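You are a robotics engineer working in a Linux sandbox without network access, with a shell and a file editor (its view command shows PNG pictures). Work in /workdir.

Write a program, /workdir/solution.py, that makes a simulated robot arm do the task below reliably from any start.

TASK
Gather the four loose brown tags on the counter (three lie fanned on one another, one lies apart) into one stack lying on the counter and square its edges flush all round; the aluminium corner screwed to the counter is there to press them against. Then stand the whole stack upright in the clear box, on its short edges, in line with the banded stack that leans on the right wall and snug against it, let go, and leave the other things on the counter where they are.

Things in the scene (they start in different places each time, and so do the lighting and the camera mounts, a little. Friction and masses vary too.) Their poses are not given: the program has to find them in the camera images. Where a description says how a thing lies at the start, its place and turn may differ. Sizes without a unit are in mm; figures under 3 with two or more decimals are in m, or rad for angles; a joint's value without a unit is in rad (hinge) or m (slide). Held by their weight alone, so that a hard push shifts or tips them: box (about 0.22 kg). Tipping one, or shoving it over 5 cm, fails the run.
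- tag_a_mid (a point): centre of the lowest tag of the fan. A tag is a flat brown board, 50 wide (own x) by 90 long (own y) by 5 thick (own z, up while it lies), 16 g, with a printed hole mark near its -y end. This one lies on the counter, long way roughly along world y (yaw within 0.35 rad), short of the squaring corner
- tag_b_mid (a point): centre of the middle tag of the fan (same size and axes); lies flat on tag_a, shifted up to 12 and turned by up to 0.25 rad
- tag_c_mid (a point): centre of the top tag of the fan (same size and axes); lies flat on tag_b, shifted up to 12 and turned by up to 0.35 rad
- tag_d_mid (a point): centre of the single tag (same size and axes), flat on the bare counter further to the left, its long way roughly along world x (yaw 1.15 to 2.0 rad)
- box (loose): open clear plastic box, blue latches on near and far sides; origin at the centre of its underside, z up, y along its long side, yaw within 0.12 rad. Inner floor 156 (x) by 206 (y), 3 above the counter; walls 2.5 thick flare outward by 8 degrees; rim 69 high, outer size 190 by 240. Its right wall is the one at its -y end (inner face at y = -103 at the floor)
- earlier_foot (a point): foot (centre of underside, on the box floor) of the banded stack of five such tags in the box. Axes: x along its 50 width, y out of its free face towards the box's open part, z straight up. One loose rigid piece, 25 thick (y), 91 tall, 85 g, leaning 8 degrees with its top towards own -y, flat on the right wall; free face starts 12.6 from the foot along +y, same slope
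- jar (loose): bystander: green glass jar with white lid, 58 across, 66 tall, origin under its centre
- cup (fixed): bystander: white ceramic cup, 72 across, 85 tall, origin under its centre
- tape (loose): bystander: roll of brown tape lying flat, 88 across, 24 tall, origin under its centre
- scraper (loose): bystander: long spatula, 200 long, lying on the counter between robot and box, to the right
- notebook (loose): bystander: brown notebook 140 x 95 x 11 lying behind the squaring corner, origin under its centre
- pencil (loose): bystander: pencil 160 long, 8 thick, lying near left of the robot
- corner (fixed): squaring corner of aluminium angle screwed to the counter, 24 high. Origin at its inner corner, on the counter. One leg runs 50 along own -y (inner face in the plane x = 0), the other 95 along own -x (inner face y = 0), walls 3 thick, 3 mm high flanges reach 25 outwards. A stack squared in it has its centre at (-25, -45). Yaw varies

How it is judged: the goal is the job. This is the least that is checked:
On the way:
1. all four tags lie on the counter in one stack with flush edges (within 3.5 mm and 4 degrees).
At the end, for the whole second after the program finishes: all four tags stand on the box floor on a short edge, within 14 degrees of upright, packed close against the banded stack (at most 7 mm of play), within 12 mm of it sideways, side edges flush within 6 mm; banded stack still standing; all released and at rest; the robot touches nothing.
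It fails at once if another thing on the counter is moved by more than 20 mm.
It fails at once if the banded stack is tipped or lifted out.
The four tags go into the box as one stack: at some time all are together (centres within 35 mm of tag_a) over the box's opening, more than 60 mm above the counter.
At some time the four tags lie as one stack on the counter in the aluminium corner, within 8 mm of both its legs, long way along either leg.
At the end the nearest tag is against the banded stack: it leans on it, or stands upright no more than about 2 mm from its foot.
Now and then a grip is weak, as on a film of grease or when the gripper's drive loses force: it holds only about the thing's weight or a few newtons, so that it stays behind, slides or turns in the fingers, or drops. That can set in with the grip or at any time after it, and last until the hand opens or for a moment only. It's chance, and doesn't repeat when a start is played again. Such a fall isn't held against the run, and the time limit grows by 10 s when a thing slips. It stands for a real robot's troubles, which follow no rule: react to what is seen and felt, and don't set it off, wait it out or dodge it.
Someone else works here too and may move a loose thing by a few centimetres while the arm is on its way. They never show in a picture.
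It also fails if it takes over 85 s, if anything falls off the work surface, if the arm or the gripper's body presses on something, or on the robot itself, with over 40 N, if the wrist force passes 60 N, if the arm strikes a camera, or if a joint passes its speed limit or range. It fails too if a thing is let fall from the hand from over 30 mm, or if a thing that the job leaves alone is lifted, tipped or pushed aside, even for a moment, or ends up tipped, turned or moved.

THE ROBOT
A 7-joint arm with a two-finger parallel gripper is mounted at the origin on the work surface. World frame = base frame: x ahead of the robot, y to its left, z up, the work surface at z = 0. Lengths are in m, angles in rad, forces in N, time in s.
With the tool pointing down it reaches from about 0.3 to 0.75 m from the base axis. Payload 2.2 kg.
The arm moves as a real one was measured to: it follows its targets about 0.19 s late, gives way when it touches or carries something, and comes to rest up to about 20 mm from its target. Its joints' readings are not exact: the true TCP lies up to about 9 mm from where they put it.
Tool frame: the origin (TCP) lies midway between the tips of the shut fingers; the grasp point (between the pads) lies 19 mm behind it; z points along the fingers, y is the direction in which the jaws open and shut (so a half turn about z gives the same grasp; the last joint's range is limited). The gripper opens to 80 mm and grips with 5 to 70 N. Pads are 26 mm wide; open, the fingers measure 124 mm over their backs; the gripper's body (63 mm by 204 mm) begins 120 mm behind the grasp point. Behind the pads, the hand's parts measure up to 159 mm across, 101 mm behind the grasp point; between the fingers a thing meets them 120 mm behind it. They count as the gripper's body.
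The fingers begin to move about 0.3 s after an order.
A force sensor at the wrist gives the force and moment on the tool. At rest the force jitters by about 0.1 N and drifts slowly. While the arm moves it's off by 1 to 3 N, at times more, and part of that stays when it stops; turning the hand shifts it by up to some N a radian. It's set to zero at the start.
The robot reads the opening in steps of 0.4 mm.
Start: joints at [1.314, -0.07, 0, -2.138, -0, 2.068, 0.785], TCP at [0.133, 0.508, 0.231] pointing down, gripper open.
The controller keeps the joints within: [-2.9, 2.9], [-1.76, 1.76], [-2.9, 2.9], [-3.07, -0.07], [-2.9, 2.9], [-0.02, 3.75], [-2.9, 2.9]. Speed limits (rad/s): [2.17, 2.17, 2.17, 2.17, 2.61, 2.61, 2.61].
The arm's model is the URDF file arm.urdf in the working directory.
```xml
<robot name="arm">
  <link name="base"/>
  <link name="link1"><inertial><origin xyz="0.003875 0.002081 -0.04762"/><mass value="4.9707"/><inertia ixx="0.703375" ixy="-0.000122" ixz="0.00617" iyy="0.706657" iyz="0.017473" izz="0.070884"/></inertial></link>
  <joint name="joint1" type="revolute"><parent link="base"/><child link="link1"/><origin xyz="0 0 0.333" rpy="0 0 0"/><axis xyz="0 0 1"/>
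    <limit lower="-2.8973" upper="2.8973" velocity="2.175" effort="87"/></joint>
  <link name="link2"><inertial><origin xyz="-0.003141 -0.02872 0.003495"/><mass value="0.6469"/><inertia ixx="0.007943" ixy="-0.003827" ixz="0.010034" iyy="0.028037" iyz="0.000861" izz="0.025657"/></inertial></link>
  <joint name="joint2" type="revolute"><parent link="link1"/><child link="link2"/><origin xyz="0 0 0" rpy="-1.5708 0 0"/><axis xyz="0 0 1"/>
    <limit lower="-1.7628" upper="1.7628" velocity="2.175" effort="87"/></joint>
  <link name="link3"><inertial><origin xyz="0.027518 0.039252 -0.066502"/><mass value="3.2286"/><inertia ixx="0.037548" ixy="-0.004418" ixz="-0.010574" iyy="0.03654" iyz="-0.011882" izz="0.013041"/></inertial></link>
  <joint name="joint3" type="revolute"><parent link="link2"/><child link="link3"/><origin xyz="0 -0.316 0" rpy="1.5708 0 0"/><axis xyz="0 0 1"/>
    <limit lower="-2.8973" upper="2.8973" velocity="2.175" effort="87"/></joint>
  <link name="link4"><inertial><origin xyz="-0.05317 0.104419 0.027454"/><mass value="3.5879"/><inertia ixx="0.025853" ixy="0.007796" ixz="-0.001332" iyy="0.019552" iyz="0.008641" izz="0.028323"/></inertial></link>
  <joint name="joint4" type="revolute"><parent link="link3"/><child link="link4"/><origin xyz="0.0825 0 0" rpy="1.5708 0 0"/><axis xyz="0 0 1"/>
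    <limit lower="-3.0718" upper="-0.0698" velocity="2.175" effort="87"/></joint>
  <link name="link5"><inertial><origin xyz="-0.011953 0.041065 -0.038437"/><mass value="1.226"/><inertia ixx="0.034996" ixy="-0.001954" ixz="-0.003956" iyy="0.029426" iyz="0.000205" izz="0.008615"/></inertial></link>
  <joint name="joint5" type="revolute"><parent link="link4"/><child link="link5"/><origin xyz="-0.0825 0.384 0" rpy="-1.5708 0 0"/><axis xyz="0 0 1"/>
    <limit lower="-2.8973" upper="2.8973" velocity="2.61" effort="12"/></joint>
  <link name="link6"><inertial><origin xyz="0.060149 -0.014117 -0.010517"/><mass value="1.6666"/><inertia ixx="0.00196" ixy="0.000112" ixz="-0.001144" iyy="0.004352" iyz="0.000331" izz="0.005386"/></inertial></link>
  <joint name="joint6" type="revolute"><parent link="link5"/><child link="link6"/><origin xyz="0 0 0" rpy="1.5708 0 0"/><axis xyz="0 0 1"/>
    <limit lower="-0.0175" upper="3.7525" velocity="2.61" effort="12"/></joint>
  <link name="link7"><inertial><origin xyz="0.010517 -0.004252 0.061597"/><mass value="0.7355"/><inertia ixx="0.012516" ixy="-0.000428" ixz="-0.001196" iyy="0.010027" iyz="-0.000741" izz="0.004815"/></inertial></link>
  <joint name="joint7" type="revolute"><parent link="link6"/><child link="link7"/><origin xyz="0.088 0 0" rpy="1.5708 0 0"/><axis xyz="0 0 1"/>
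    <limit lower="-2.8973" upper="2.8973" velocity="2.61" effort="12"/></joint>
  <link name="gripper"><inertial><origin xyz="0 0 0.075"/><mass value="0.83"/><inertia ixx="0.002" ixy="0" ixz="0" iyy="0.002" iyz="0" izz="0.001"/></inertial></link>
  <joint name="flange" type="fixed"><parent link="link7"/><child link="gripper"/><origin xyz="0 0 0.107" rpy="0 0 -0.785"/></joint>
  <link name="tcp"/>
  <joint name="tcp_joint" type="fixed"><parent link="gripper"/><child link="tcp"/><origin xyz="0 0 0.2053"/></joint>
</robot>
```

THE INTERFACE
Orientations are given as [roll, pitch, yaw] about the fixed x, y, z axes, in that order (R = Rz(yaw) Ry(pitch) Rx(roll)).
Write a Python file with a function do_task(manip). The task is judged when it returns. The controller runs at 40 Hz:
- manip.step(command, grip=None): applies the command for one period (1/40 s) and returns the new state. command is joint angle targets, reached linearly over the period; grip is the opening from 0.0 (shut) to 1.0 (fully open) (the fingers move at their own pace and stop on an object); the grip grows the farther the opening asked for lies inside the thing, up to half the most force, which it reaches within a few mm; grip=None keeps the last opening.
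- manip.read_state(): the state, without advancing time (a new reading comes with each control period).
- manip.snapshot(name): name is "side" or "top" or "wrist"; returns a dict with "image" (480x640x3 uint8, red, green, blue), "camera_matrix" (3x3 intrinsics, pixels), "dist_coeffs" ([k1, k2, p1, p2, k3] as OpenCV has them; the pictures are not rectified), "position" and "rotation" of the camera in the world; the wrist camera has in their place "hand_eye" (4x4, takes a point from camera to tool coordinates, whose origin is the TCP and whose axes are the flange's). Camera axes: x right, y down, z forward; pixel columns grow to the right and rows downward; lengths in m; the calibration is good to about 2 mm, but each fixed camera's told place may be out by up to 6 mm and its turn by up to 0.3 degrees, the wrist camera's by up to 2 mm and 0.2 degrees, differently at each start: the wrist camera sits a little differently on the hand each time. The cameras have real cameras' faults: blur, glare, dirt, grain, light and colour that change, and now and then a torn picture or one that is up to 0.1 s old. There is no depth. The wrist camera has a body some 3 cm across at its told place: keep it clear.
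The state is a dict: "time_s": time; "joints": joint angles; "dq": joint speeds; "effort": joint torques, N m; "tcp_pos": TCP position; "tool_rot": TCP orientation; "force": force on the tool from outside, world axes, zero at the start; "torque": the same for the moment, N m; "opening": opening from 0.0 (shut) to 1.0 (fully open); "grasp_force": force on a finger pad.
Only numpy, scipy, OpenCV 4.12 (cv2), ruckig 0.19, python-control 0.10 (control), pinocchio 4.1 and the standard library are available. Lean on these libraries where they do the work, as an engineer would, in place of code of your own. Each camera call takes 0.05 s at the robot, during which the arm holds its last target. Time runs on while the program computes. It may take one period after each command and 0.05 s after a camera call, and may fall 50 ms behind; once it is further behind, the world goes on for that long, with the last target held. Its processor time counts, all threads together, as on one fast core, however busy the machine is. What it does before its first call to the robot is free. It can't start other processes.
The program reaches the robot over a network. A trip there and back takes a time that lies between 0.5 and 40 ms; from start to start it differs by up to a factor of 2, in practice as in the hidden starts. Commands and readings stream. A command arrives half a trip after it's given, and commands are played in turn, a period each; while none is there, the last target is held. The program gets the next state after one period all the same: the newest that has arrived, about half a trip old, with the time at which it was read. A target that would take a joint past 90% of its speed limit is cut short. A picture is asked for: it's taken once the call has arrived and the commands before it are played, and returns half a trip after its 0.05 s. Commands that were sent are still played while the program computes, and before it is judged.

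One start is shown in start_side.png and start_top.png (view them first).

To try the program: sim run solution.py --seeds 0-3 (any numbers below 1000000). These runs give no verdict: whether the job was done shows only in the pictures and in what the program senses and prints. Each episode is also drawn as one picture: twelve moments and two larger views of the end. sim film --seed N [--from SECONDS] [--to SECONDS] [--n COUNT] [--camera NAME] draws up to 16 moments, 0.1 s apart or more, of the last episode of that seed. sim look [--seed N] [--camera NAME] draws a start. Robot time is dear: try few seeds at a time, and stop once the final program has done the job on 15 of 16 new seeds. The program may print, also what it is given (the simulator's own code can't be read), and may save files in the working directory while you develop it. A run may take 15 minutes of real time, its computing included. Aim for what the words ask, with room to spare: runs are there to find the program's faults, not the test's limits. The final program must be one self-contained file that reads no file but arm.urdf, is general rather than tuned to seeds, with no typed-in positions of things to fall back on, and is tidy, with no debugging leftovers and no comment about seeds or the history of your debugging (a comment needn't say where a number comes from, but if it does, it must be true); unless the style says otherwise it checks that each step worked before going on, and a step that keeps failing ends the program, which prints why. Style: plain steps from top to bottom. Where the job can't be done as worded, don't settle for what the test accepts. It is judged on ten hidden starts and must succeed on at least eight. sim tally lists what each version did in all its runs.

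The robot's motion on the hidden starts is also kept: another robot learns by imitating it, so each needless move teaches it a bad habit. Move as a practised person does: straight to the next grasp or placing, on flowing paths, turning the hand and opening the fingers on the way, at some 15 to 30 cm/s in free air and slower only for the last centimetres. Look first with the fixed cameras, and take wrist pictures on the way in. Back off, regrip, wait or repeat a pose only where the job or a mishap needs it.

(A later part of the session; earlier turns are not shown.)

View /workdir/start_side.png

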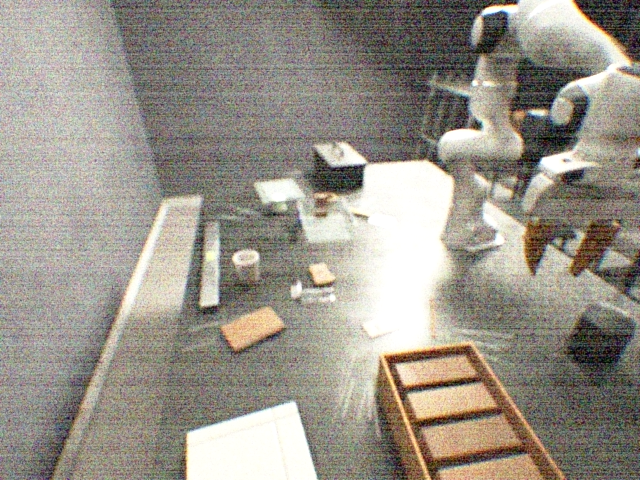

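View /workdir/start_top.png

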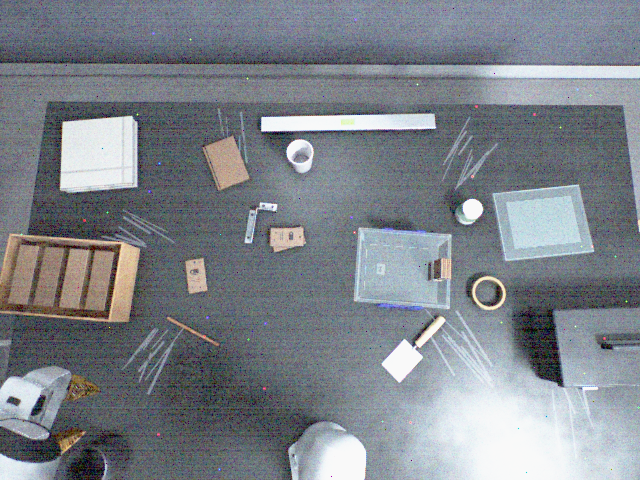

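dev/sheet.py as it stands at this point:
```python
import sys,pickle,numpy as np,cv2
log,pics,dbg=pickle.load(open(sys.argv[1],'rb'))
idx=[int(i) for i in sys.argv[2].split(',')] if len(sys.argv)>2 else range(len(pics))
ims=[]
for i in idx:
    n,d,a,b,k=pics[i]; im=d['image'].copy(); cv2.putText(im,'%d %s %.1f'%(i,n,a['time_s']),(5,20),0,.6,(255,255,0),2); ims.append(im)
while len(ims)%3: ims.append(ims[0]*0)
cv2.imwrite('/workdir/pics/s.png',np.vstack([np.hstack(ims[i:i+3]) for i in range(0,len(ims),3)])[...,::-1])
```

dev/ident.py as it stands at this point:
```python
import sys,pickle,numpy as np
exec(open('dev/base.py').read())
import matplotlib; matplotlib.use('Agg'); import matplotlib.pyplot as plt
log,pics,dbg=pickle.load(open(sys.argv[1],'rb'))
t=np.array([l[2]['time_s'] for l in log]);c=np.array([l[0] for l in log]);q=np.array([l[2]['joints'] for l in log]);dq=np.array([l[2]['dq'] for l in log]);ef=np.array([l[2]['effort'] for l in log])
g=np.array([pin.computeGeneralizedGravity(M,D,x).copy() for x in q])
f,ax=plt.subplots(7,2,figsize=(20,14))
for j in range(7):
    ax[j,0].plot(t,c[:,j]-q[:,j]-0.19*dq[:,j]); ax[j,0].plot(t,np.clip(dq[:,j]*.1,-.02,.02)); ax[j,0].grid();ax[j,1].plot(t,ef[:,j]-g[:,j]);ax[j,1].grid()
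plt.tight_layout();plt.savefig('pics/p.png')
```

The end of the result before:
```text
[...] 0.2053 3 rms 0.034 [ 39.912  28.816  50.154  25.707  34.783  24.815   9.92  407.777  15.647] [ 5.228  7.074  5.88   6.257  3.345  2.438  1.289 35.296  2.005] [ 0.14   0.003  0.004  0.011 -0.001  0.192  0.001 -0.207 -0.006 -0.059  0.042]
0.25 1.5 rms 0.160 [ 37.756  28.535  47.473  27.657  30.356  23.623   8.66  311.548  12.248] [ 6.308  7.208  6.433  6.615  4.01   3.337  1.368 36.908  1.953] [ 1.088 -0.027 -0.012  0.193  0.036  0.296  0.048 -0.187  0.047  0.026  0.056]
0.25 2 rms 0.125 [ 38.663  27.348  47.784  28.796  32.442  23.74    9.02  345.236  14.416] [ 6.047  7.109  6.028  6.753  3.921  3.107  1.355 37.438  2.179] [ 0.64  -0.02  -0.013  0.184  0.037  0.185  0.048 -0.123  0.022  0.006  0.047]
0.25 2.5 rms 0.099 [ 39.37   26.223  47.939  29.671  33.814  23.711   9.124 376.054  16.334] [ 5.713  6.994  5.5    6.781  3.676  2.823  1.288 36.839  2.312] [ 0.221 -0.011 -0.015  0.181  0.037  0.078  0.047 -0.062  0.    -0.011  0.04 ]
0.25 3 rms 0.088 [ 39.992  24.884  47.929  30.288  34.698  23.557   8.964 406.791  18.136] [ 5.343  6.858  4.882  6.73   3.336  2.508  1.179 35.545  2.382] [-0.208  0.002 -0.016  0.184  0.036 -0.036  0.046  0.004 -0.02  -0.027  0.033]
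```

```bash
cd /workdir; cat > dev/ident4.py <<'E'
import sys,pickle,numpy as np
exec(open('dev/base.py').read())
np.set_printoptions(precision=3,suppress=True,linewidth=170)
from scipy.signal import savgol_filter
for fn in sys.argv[1:]:
  log,pics,dbg=pickle.load(open(fn,'rb'))
  t=np.array([l[2]['time_s'] for l in log]);c=np.array([l[0] for l in log]);q=np.array([l[2]['joints'] for l in log]);dq=np.array([l[2]['dq'] for l in log]);ef=np.array([l[2]['effort'] for l in log]);F=np.array([l[2]['force'] for l in log])
  ddq=savgol_filter(dq,5,2,deriv=1,delta=.025,axis=0)
  tau=np.array([pin.rnea(M,D,a,b,cc).copy() for a,b,cc in zip(q,dq,ddq)]); r=ef-tau
  g=np.array([pin.computeGeneralizedGravity(M,D,x).copy() for x in q])
  def grav(x):
    J=jac(x);R=fk(x)[1]
    return np.c_[J[2],np.array([J[3:].T@np.cross(R[:,k],[0,0,1]) for k in range(3)]).T]
  for mode in [0,1]:
    A_=[];b=[];jj=[]
    for i in range(len(t)):
      if np.linalg.norm(F[i])>3: continue
      X=np.c_[np.diag(np.sign(dq[i])),np.diag(dq[i]),np.diag(ddq[i]),np.eye(7),grav(q[i])]
      if mode: X=np.c_[X,np.diag(np.sign(dq[i])*np.abs(g[i]))[:,1:6],np.diag(q[i])]
      m=np.abs(dq[i])>.02; A_.append(X[m]);b.append(r[i][m]);jj+=list(np.where(m)[0])
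    A_=np.vstack(A_);b=np.hstack(b);jj=np.array(jj); x=np.linalg.lstsq(A_,b,rcond=None)[0]; e=A_@x-b
    print(fn,'rms',np.array([e[jj==j].std() for j in range(7)]));print(x[:28].reshape(4,7),x[28:32],x[32:])
E
python3 dev/ident4.py data/r2213817.pkl
```

```text
data/r2213817.pkl rms [0.106 0.111 0.095 0.084 0.029 0.034 0.035]
[[ 0.764  1.057  0.696  0.785  0.826  0.62   0.374]
 [ 0.429  0.571  1.028  0.268  0.094  0.009  0.014]
 [ 0.185  0.138  0.103  0.114  0.057  0.046  0.038]
 [ 0.011  0.19   0.192 -0.485  0.067  0.048 -0.   ]] [ 4.158  0.005 -0.023 -0.292] []
data/r2213817.pkl rms [0.081 0.075 0.092 0.068 0.031 0.034 0.035]
[[ 0.774  0.525  0.692  0.5    0.827  0.65   0.37 ]
 [ 0.549  0.25   0.881  0.201  0.093  0.008  0.019]
 [ 0.224  0.155  0.123  0.132  0.057  0.047  0.04 ]
 [-0.015  0.24   0.193 -0.212  0.073  0.103  0.005]] [ 4.285 -0.008 -0.027 -0.319] [ 0.018  0.068  0.015 -0.001 -0.015  0.193  0.098  0.246  0.141 -0.005 -0.024  0.01 ]
```

```bash
cd /workdir; cat > dev/arm.py <<'E'
import os
from collections import deque

import cv2
import numpy as np
import pinocchio as pin
from scipy.spatial.transform import Rotation

DT = 1 / 40
MODEL = pin.buildModelFromUrdf("arm.urdf")
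DATA = MODEL.createData()
TCP = MODEL.getFrameId("tcp")


def hand_rotation(yaw, tilt):
    """Tool x heads along yaw; the fingers point down, swung forward by tilt."""
    return pin.rpy.rpyToMatrix(np.pi, -tilt, yaw)


def forward(q):
    pin.framesForwardKinematics(MODEL, DATA, q)
    return DATA.oMf[TCP].translation.copy(), DATA.oMf[TCP].rotation.copy()


def jacobian(q):
    return pin.computeFrameJacobian(MODEL, DATA, q, TCP, pin.LOCAL_WORLD_ALIGNED).copy()


def inverse(pose, q):
    """Joints next to q that put the tool at pose = (x, y, z, yaw, tilt)."""
    goal = hand_rotation(pose[3], pose[4])
    for _ in range(3):
        p, R = forward(q)
        J = jacobian(q)
        error = np.r_[pose[:3] - p, pin.log3(goal @ R.T)]
        q = q + J.T @ np.linalg.solve(J @ J.T + 1e-6 * np.eye(6), error)
    return q


class Arm:
    """Follows a sum of overlapping minimum-jerk strokes in (x, y, z, yaw, tilt).

    The joint targets lead the path by what the arm's springs need to overcome its
    inertia, damping, friction and sag, so that it tracks to about a millimetre.
    """

    JOINT_K = np.diag([40.0, 30, 50, 25, 35, 25, 10])
    JOINT_D = np.diag([4.4, 6.5, 5.9, 5.3, 3.1, 2, 1])
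    FLANGE_K = np.diag([400.0] * 3 + [15.0] * 3)
    FLANGE_D = np.diag([37.0] * 3 + [2.0] * 3)
    ROTORS = np.diag([0.18, 0.14, 0.11, 0.11, 0.06, 0.05, 0.04])
    FRICTION = np.array([0.76, 1.05, 0.70, 0.78, 0.82, 0.62, 0.37])
    TORQUE_BIAS = np.array([0, 0.19, 0.19, -0.48, 0.07, 0.05, 0])
    EXTRA_WEIGHT = 4.2
    DELAY = 3
    KP, KI, KF, V0, KD = 0.6, 1.5, 6.0, 0.008, 0.0

    def __init__(self, manip):
        self.manip = manip
        self.state = manip.read_state()
        self.q = np.array(self.state["joints"])
        self.dq = np.zeros(7)
        self.past = deque([self.q] * self.DELAY, maxlen=self.DELAY)
        self.base = self.pose()
        self.strokes = []
        self.clock = 0.0
        self.trim = np.zeros(7)
        self.opening = 0.08
        self.pressing = False

    def pose(self):
        p, R = forward(np.array(self.state["joints"]))
        return np.r_[p, np.arctan2(R[0, 1], -R[1, 1]), np.arctan2(R[2, 0], -R[2, 2])]

    def goal(self):
        return self.base + sum(step for _, _, step in self.strokes)

    def reference(self, t):
        pose = self.base.copy()
        for start, duration, step in self.strokes:
            u = min(max((t - start) / duration, 0.0), 1.0)
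            pose += step * u**3 * (10 - 15 * u + 6 * u * u)
        return pose

    def tick(self):
        self.clock += DT
        q = inverse(self.reference(self.clock), self.q)
        ahead = inverse(self.reference(self.clock + DT), q)
        dq, ddq = (ahead - self.q) / (2 * DT), (ahead - 2 * q + self.q) / DT**2
        error = self.past[0] - self.state["joints"]
        self.q = q
        self.past.append(q)
        J = jacobian(q)
        axis = forward(q)[1][:, 2]
        flange, centre = J.copy(), J.copy()
        flange[:3] += pin.skew(0.2053 * axis) @ J[3:]
        centre[:3] += pin.skew(0.07 * axis) @ J[3:]
        K = self.JOINT_K + flange.T @ self.FLANGE_K @ flange
        D = self.JOINT_D + flange.T @ self.FLANGE_D @ flange
        inertia = pin.crba(MODEL, DATA, q) + self.ROTORS
        if not self.pressing:
            self.trim += self.KI * DT * K @ np.clip(error, -0.004, 0.004)
        wish = dq + self.KF * error
        torque = (inertia @ ddq + D @ dq + self.FRICTION * np.tanh(wish / self.V0)*self.FF
                  + self.EXTRA_WEIGHT * centre[2] + self.TORQUE_BIAS + self.trim)
        target = q + self.KP * error + np.linalg.solve(K, torque)
        self.state = self.manip.step(target, self.opening / 0.08)
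    FF=0.9

    def start(self, pose, duration):
        self.strokes.append((self.clock, duration, np.array(pose) - self.goal()))

    def wait(self, seconds):
        for _ in range(round(seconds / DT)):
            self.tick()
E
cat > dev/fake.py <<'E'
import numpy as np, pinocchio as pin
class Fake:
    def __init__(s,delay=2.5,fs=1,w=4.2,seed=0):
        s.M=pin.buildModelFromUrdf('arm.urdf');s.D=s.M.createData();s.F=s.M.getFrameId('tcp')
        s.q=np.array([1.314,-.065,0,-2.141,0,2.067,.785]);s.v=np.zeros(7);s.c=[s.q.copy()]*8;s.delay=delay;s.t=0
        r=np.random.default_rng(seed)
        s.fc=np.array([0.76,1.05,0.70,0.78,0.82,0.62,0.37])*fs*r.uniform(.85,1.15,7);s.w=w;s.b=np.array([0,0.19,0.19,-0.48,0.07,0.05,0])+r.normal(size=7)*[.1,.2,.1,.15,.04,.04,.01];s.f=np.zeros(7)
    def read_state(s): return dict(joints=s.q.copy(),dq=s.v.copy(),time_s=s.t,force=np.zeros(3))
    def step(s,c,g=None):
        s.c.append(np.array(c));n=5;h=.025/n
        for i in range(n):
            k=len(s.c)-1-s.delay+(i+1)/n; k=min(k,len(s.c)-1.000001); a=int(k); cd=s.c[a]+(s.c[a+1]-s.c[a])*(k-a)
            J=pin.computeFrameJacobian(s.M,s.D,s.q,s.F,pin.LOCAL_WORLD_ALIGNED).copy();pin.framesForwardKinematics(s.M,s.D,s.q);z=s.D.oMf[s.F].rotation[:,2]
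            Jf=J.copy();Jf[:3]+=pin.skew(.2053*z)@J[3:];Jc=J[:3]+pin.skew(.07*z)@J[3:]
            K=np.diag([40.,30,50,25,35,25,10])+Jf.T@np.diag([400.]*3+[15.]*3)@Jf;Dm=np.diag([4.4,6.5,5.9,5.3,3.1,2,1])+Jf.T@np.diag([37.]*3+[2.]*3)@Jf
            Mm=pin.crba(s.M,s.D,s.q)+np.diag([0.18,0.14,0.11,0.11,0.06,0.05,0.04])
            tau=K@(cd-s.q)-Dm@s.v-s.w*Jc[2]-s.b-(pin.nonLinearEffects(s.M,s.D,s.q,s.v)-pin.computeGeneralizedGravity(s.M,s.D,s.q))
            W=np.linalg.inv(Mm+h*Dm)*h; v=s.v+W@(tau+s.f)
            for it in range(4):
                for j in range(7):
                    f=min(max(s.f[j]-v[j]/W[j,j],-s.fc[j]),s.fc[j]); v+=W[:,j]*(f-s.f[j]); s.f[j]=f
            s.v=v;s.q=s.q+h*v
        s.t+=.025; return s.read_state()
E
cat > dev/tune.py <<'E'
import sys;sys.path.insert(0,'dev')
from arm import *
from fake import Fake
import itertools
from multiprocessing import Pool
np.set_printoptions(precision=2,suppress=True,linewidth=170)
W=[([.5,.39,.08,0,0],1.8),([.505,.385,.002,0.05,0],.9),([.5,.385,.06,0.05,0],.6),([.52,.15,.05,1.57,0],1.5),([.52,.15,.017,1.57,0],.6),([.522,.147,.001,1.6,0],.5),([.55,.19,.001,1.5,0],.9),([.552,.2,.001,1.5,0],.6),([.552,.2,.01,1.5,.75],1.),([.552,.2,.12,1.5,.5],.8),([.6,-.2,.12,1.57,-.65],2.),([.6,-.23,.08,1.57,-.65],.8),([.6,-.24,.075,1.57,-.65],.6)]
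def ev(par):
    out=[]
    for delay,fs,seed in [(2.3,.85,0),(3,1,1),(3.7,1.15,2)]:
        for k,v in par.items(): setattr(Arm,k,v)
        a=Arm(Fake(delay,fs,seed=seed));tr=[];fin=[];jit=[]
        for p,T in W:
            a.start(p,T)
            for i in range(round(T*40)+4): a.tick(); tr.append(np.linalg.norm(a.pose()[:3]-a.reference(a.clock-2*DT)[:3]))
            fin.append(np.linalg.norm(a.pose()[:3]-p[:3]));ps=[]
            for i in range(20): a.tick(); ps.append(a.pose()[:3])
            jit.append([np.linalg.norm(ps[-1]-p[:3]),np.linalg.norm(np.diff(ps[8:],axis=0),axis=1).sum()])
        out.append([np.mean(tr),np.mean(fin),np.max(fin),*np.mean(jit,0)])
    return par,np.array(out)*1e3
if __name__=='__main__':
    P=[dict(KP=a,KI=b,KF=c,V0=d,FF=e) for a,b,(c,d),e in itertools.product([0,.5,1],[.7,2],[(0,.008),(1.5,.008),(3,.008),(6,.008),(6,.02)],[.7,.95])]
    R=Pool(4).map(ev,P)
    R.sort(key=lambda r:r[1].mean(0)[[1,3,4]].sum())
    for p,o in R[:14]+R[-3:]: print(p,o.mean(0),o[:,2])
E
OMP_NUM_THREADS=1 python3 dev/tune.py
```

```text
{'KP': 1, 'KI': 0.7, 'KF': 6, 'V0': 0.008, 'FF': 0.95} [1.16 0.66 1.22 0.59 0.02] [1.25 0.81 1.59]
{'KP': 1, 'KI': 0.7, 'KF': 3, 'V0': 0.008, 'FF': 0.95} [1.18 0.73 1.39 0.66 0.01] [1.5  0.84 1.84]
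{'KP': 1, 'KI': 2, 'KF': 6, 'V0': 0.008, 'FF': 0.95} [1.12 0.76 1.31 0.58 0.1 ] [1.29 0.74 1.91]
{'KP': 1, 'KI': 0.7, 'KF': 1.5, 'V0': 0.008, 'FF': 0.95} [1.2  0.78 1.4  0.72 0.  ] [1.35 0.88 1.97]
{'KP': 0.5, 'KI': 0.7, 'KF': 6, 'V0': 0.008, 'FF': 0.95} [1.45 0.77 1.31 0.71 0.03] [1.32 1.09 1.52]
{'KP': 1, 'KI': 2, 'KF': 3, 'V0': 0.008, 'FF': 0.95} [1.16 0.83 1.5  0.69 0.05] [1.51 0.76 2.23]
{'KP': 1, 'KI': 0.7, 'KF': 0, 'V0': 0.008, 'FF': 0.95} [1.22 0.81 1.42 0.79 0.  ] [1.1  1.01 2.16]
{'KP': 1, 'KI': 2, 'KF': 1.5, 'V0': 0.008, 'FF': 0.95} [1.18 0.88 1.62 0.75 0.03] [1.58 0.9  2.39]
{'KP': 0.5, 'KI': 0.7, 'KF': 3, 'V0': 0.008, 'FF': 0.95} [1.47 0.84 1.44 0.81 0.02] [1.42 1.14 1.75]
{'KP': 0.5, 'KI': 2, 'KF': 6, 'V0': 0.008, 'FF': 0.95} [1.35 0.87 1.77 0.67 0.13] [1.83 1.15 2.35]
{'KP': 1, 'KI': 2, 'KF': 6, 'V0': 0.008, 'FF': 0.7} [1.38 0.88 1.59 0.65 0.15] [1.45 1.34 1.98]
{'KP': 0.5, 'KI': 0.7, 'KF': 1.5, 'V0': 0.008, 'FF': 0.95} [1.48 0.88 1.55 0.87 0.  ] [1.49 1.23 1.94]
{'KP': 1, 'KI': 0.7, 'KF': 6, 'V0': 0.02, 'FF': 0.95} [1.28 0.92 1.52 0.83 0.01] [1.5  1.22 1.83]
{'KP': 1, 'KI': 2, 'KF': 6, 'V0': 0.02, 'FF': 0.95} [1.24 0.96 1.55 0.77 0.06] [1.59 1.18 1.88]
{'KP': 0, 'KI': 0.7, 'KF': 6, 'V0': 0.02, 'FF': 0.7} [3.   2.46 4.73 2.27 0.18] [2.91 5.11 6.16]
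{'KP': 0, 'KI': 0.7, 'KF': 0, 'V0': 0.008, 'FF': 0.7} [3.08 2.47 4.86 2.47 0.  ] [2.88 5.07 6.63]
{'KP': 0, 'KI': 2, 'KF': 0, 'V0': 0.008, 'FF': 0.7} [3.   2.55 5.73 2.46 0.12] [5.19 5.99 6.  ]
```

```bash
cd /workdir; cat > dev/bp.py <<'E'
import sys,pickle;sys.path.insert(0,'dev')
from arm import *
np.set_printoptions(precision=1,suppress=True,linewidth=170)
log,pics,_=pickle.load(open('data/r2213817.pkl','rb'))
def cam(i):
    n,d,a,b,k=pics[i]; p,R=forward(np.array(b['joints'])); H=d['hand_eye']; return d['camera_matrix'],p+R@H[:3,3],R@H[:3,:3]
def bp(i,u,v,z):
    K,p,R=cam(i); r=R@np.linalg.solve(K,[u,v,1]); return (p+r*(z-p[2])/r[2])*1e3
if __name__=='__main__':
  print('d',[bp(5,u-640,v-480,.005) for u,v in [(939,500),(1077,500),(1079,557),(935,556)]],bp(1,350,119,.005),bp(1,435,123,.005))
  print('c',[bp(3,u-1280,v,.015) for u,v in [(1493,153),(1587,142),(1614,300),(1529,311)]])
  print('fl',[bp(3,u-1280,v,.003) for u,v in [(1510,27),(1695,3),(1746,48),(1750,146),(1540,41),(1668,24),(1730,74),(1732,125)]])
  print('wall',[bp(3,u-1280,v,.024) for u,v in [(1508,71),(1509,78),(1711,45),(1716,155),(1710,155)]])
  print('band',[bp(11,u-1280,v-960,z) for u,v,z in [(1616,1262,.003),(1682,1264,.003),(1615,1340,.094),(1614,1363,.091),(1692,1368,.091)]])
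  H=pics[1][1]['hand_eye'];K=pics[1][1]['camera_matrix']
  for i,uv in [(1,(201,255)),(1,(204,313)),(1,(403,256)),(1,(401,314))]:
    r=H[:3,:3]@np.linalg.solve(K,[*uv,1]); print((H[:3,3]+r*(0-H[2,3])/r[2])*1e3)
  cv2.imwrite('pics/s.png',np.vstack([np.hstack([cv2.resize(pics[i][1]['image'][y:y+200,x:x+300],None,fx=3,fy=3,interpolation=cv2.INTER_CUBIC) for i,x,y in r]) for r in [[(3,200,0),(7,220,140)],[(4,150,200),(11,230,250)]]])[...,::-1])
E
python3 dev/bp.py
```

View /workdir/pics/s.png

```text
d [array([548.5, 347.3,   5. ]), array([641.5, 345.5,   5. ]), array([637.1, 295.6,   5. ]), array([546.6, 297.9,   5. ])] [553.  356.3   5. ] [551.2 305.6   5. ]
c [array([469.7, 193.7,  15. ]), array([520.4, 199. ,  15. ]), array([534.2, 107.6,  15. ]), array([484.4, 100.7,  15. ])]
fl [array([480.6, 258.1,   3. ]), array([576.9, 268.1,   3. ]), array([604.4, 245.7,   3. ]), array([610. , 194.3,   3. ]), array([496. , 250.9,   3. ]), array([563.3, 258.2,   3. ]), array([596.8, 232.7,   3. ]), array([599.4, 205.9,   3. ])]
wall [array([482.2, 235.5,  24. ]), array([482.5, 232.2,  24. ]), array([581.8, 246.1,  24. ]), array([586.9, 192.6,  24. ]), array([583.9, 192.6,  24. ])]
band [array([ 576.9, -303.5,    3. ]), array([ 632.1, -305.8,    3. ]), array([ 573.2, -316.1,   94. ]), array([ 572.6, -336.2,   91. ]), array([ 625.9, -340.6,   91. ])]
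[ 11.3 -40.2   0. ]
[-14.1 -40.5   0. ]
[10.9 40.9  0. ]
[-14.5  41.2   0. ]
```

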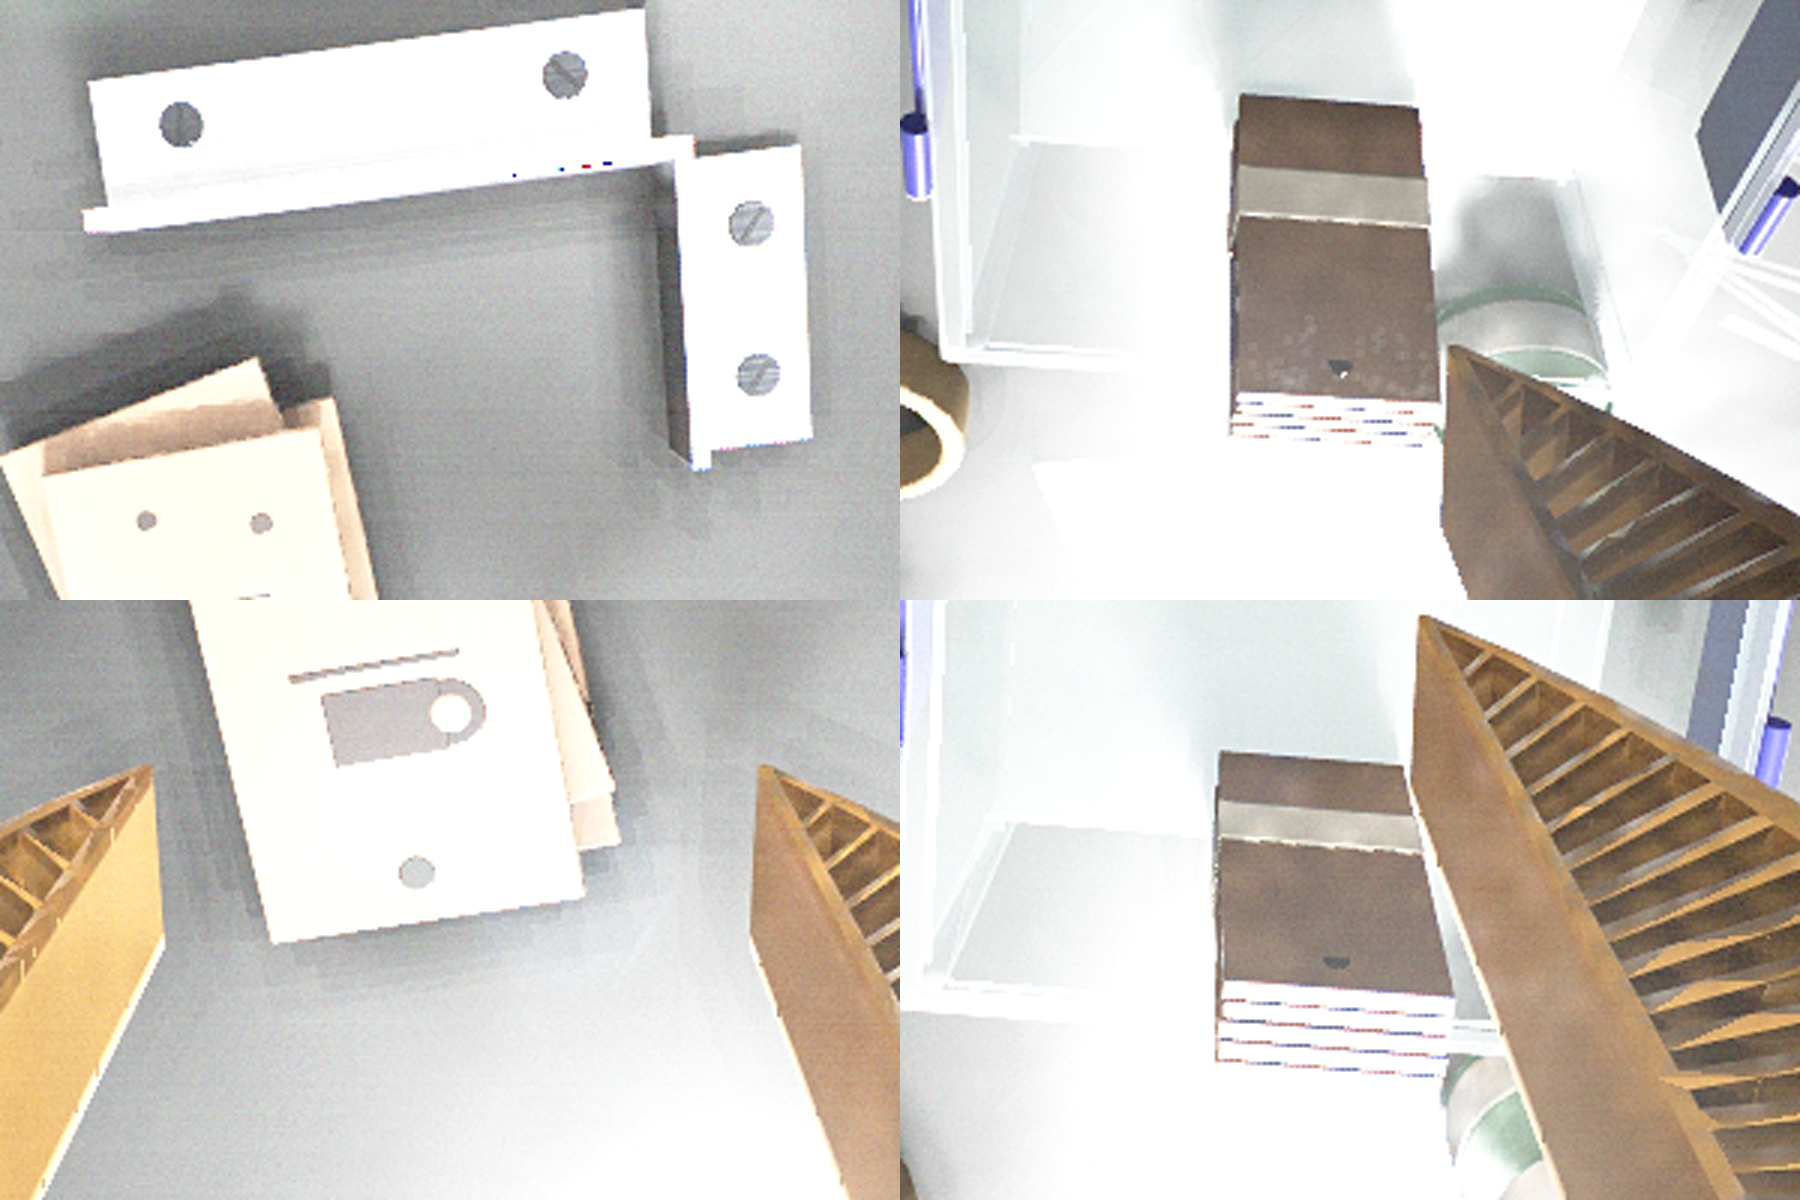

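```bash
cd /workdir; sed -i 's/KP, KI, KF, V0, KD = .*/KP, KI, KF, V0 = 1.0, 1.0, 8.0, 0.008/; s/FF=0.9/FF=0.95/' dev/arm.py
cat > dev/p2.py <<'E'
def do_task(m):
    a=Arm(m)
    def rep(t,pic=True):
        s=a.state; print(t,'t=%.2f'%s['time_s'],'pose',np.round(a.pose()*1e3,1),'err',np.round((a.pose()-a.goal())*1e3,1),'F',np.round(s['force'],1),'open %.1f'%(s['opening']*80),'gf %.1f'%s['grasp_force'])
        if pic: m.snapshot('wrist')
    def go(p,T,w=.15): a.start(p,T); a.wait(T+w)
    def touch(p,T):
        f0=a.state['force'][2]; a.start(p,T); a.pressing=True
        for i in range(int(T*40)+8):
            a.tick()
            if a.state['force'][2]-f0>4: break
        z=a.pose()[2]; g=a.goal(); g[2]=z; a.base=g; a.strokes=[]; a.q=inverse(g,a.q); a.past.extend([a.q]*3); a.pressing=False
        return z
    a.opening=.07
    go([.573,.33,.06,-.035,0],1.9); rep('hover')
    go([.573,.33,.012,-.035,0],.6,0)
    z=touch([.573,.33,-.01,-.035,0],1.4); rep('touch',0)
    a.opening=.04; go([.573,.33,z+.001,-.035,0],.3,.7); rep('grip')
    a.start([.573,.33,.06,-.035,0],.6); a.wait(.35)
    Y=np.pi/2+.17
    go([.505,.124,.05,Y,0],1.5); rep('above')
    go([.505,.124,z+.018,Y,0],.6); rep('placed')
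    a.opening=.08; a.wait(.8); rep('open')
    go([.505,.124,z+.0015,Y,0],.5); rep('down')
    for o in [.0495,.049,.048]:
        a.opening=o; a.wait(1); rep('closed %.4f'%o)
    a.opening=.0495; a.wait(.5); rep('light')
    c=.11; C=np.array([.5788,.2426]); Rm=np.array([[np.cos(c),-np.sin(c)],[np.sin(c),np.cos(c)]])
    P=lambda x,y,dz=0,t=0:[*(C+Rm@[x,y]),z+.0015+dz,np.pi/2+c,t]
    go(P(-.029,-.095),1.0); rep('near')
    a.pressing=True
    for y in [-.085,-.078,-.072,-.067]:
        go(P(-.028,y),.5); rep('push')
    go(P(-.022,-.067),.5); rep('side')
    a.opening=.064; a.pressing=False; go(P(-.025,-.067),.5,.2); rep('release')
    go(P(-.025,-.066,.009,.72),1); rep('tilted')
    a.opening=.04; a.wait(.9); rep('grip')
    go(P(-.028,-.068,.05,.72),.7); rep('lift')
    a.start([.56,.1,.18,np.pi/2,0.1],1.3); a.wait(.7)
    go([.60,-.22,.19,np.pi/2-.05,.72-1.43],1.8); rep('over'); m.snapshot('top')
    go([.60,-.24,.13,np.pi/2-.05,.72-1.43],.7); rep('in')
    go([.60,-.26,.095,np.pi/2-.05,.72-1.43],.7); rep('in'); m.snapshot('top');m.snapshot('side')
E
cat dev/arm.py dev/p2.py dev/rec.py > dev/run.py; sim run dev/run.py --seeds 0 | tee dev/out.txt; python3 dev/sheet.py $(grep -o '/workdir/data/r.*pkl' dev/out.txt) 1,2,4,5,6,8,10,14,15,16,17,18,19,20,23
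```

View /workdir/pics/s.png

```text
seed 0: ran (27.28 s, 0.07 s of it while the program computed)
  peaks (forces smoothed over 0.04 s; joint_speed as a share of its limit): {'wrist_N': 9.41, 'joint_speed': 0.81}
  printed:
    hover t=2.05 pose [ 5.736e+02  3.289e+02  5.950e+01 -3.990e+01 -3.000e-01] err [ 0.6 -1.1 -0.5 -4.9 -0.3] F [ 1.  -1.1 -0.2] open 70.0 gf 0.0
    touch t=3.34 pose [ 5.733e+02  3.286e+02  4.200e+00 -3.910e+01 -1.000e-01] err [ 0.3 -1.4  0.  -4.1 -0.1] F [-0.2 -2.1  6.1] open 70.0 gf 3.9
    grip t=4.34 pose [ 5.735e+02  3.294e+02  4.800e+00 -3.730e+01  1.000e-01] err [ 0.5 -0.6 -0.4 -2.3  0.1] F [ 0.9 -0.8  0.3] open 46.4 gf 35.0
    above t=6.41 pose [5.0400e+02 1.2710e+02 5.0300e+01 1.7372e+03 1.3000e+00] err [-1.   3.1  0.3 -3.6  1.3] F [-0.7  0.8 -0.2] open 46.4 gf 35.0
    placed t=7.22 pose [ 5.0530e+02  1.2270e+02  2.0900e+01  1.7395e+03 -8.0000e-01] err [ 0.3 -1.3 -1.2 -1.3 -0.8] F [-0.6 -0.2 -0.2] open 46.4 gf 35.0
    open t=8.07 pose [5.0530e+02 1.2380e+02 2.2400e+01 1.7409e+03 1.0000e-01] err [ 0.3 -0.2  0.3  0.1  0.1] F [-0.2  0.2 -0. ] open 79.9 gf 0.0
    down t=8.78 pose [ 5.0490e+02  1.2400e+02  4.8000e+00  1.7411e+03 -2.0000e-01] err [-0.1  0.  -0.9  0.3 -0.2] F [-0.2  0.2 -0. ] open 79.9 gf 0.0
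    closed 0.0495 t=9.85 pose [ 505.2  124.1    5.3 1741.    -0. ] err [ 0.2  0.1 -0.3  0.3 -0. ] F [-0.2  0.1  0.1] open 49.5 gf 2.8
    closed 0.0490 t=10.92 pose [ 505.2  124.1    5.3 1741.    -0. ] err [ 0.2  0.1 -0.3  0.2 -0. ] F [-0.2  0.  -0. ] open 49.1 gf 5.8
    closed 0.0480 t=11.97 pose [ 505.2  124.1    5.3 1741.    -0. ] err [ 0.2  0.1 -0.3  0.2 -0. ] F [-0.2 -0.2 -0.1] open 48.3 gf 15.4
    light t=12.53 pose [ 505.2  124.1    5.3 1741.    -0. ] err [ 0.2  0.1 -0.3  0.2 -0. ] F [-0.3  0.2  0.1] open 49.5 gf 2.8
    near t=13.74 pose [ 5.6020e+02  1.4470e+02  5.7000e+00  1.6807e+03 -6.0000e-01] err [-0.2 -0.3  0.1 -0.1 -0.6] F [-0.5 -0.3  0.4] open 49.5 gf 2.6
    push t=14.46 pose [ 5.5970e+02  1.5400e+02  5.7000e+00  1.6798e+03 -4.0000e-01] err [-0.6 -1.1  0.1 -1.  -0.4] F [-1.2 -2.   0.9] open 49.5 gf 2.7
    push t=15.18 pose [ 559.2  157.5    5.7 1679.4   -2.4] err [-0.4 -4.5  0.  -1.4 -2.4] F [-1.1 -4.3  1.3] open 49.5 gf 3.3
    push t=15.88 pose [ 558.3  161.3    5.6 1678.3   -2.7] err [-0.6 -6.7 -0.1 -2.5 -2.7] F [-1.1 -5.8  1.2] open 49.5 gf 3.8
    push t=16.59 pose [ 557.2  165.     5.2 1678.1   -3. ] err [-1.1 -8.  -0.5 -2.7 -3. ] F [-2.  -7.   1.2] open 49.5 gf 4.1
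    side t=17.30 pose [ 557.7  166.5    4.8 1679.4   -4.3] err [-6.6 -7.1 -0.8 -1.4 -4.3] F [-6.2 -7.   3. ] open 49.5 gf 4.7
    release t=18.07 pose [ 5.6080e+02  1.7460e+02  5.3000e+00  1.6808e+03 -6.0000e-01] err [-0.5  1.4 -0.3 -0.  -0.6] F [-0.8  0.7  0.3] open 63.9 gf 0.0
    tilted t=19.28 pose [ 561.3  175.6   14.8 1680.5  723.3] err [ 0.1  1.3  0.1 -0.3  3.3] F [-0.7 -0.1  0.9] open 63.9 gf 0.0
    grip t=20.24 pose [ 558.1  174.4   14.3 1684.5  720.5] err [-3.1  0.1 -0.4  3.7  0.5] F [-3.4 -1.5  1.9] open 47.2 gf 34.9
    lift t=21.15 pose [ 557.2  171.7   55.3 1680.2  720.7] err [-1.2 -0.2 -0.3 -0.6  0.7] F [-0.6 -0.   0.2] open 47.2 gf 34.9
    over t=23.86 pose [ 600.4 -220.7  190.1 1520.1 -711.8] err [ 0.4 -0.7  0.1 -0.7 -1.8] F [-0.4 -0.3 -1.3] open 47.2 gf 34.9
    in t=24.83 pose [ 600.4 -240.7  129.8 1519.4 -711.1] err [ 0.4 -0.7 -0.2 -1.4 -1.1] F [-0.4  0.1 -1.1] open 47.2 gf 34.9
    in t=25.74 pose [ 600.1 -260.2   94.4 1520.8 -710.4] err [ 0.1 -0.2 -0.6 -0.  -0.4] F [-0.2  0.  -0.7] open 47.2 gf 34.9
    LOG /workdir/data/r2217141.pkl
seed 0 drawn, picture: /workdir/pics/film_6_0.png
1 run
```

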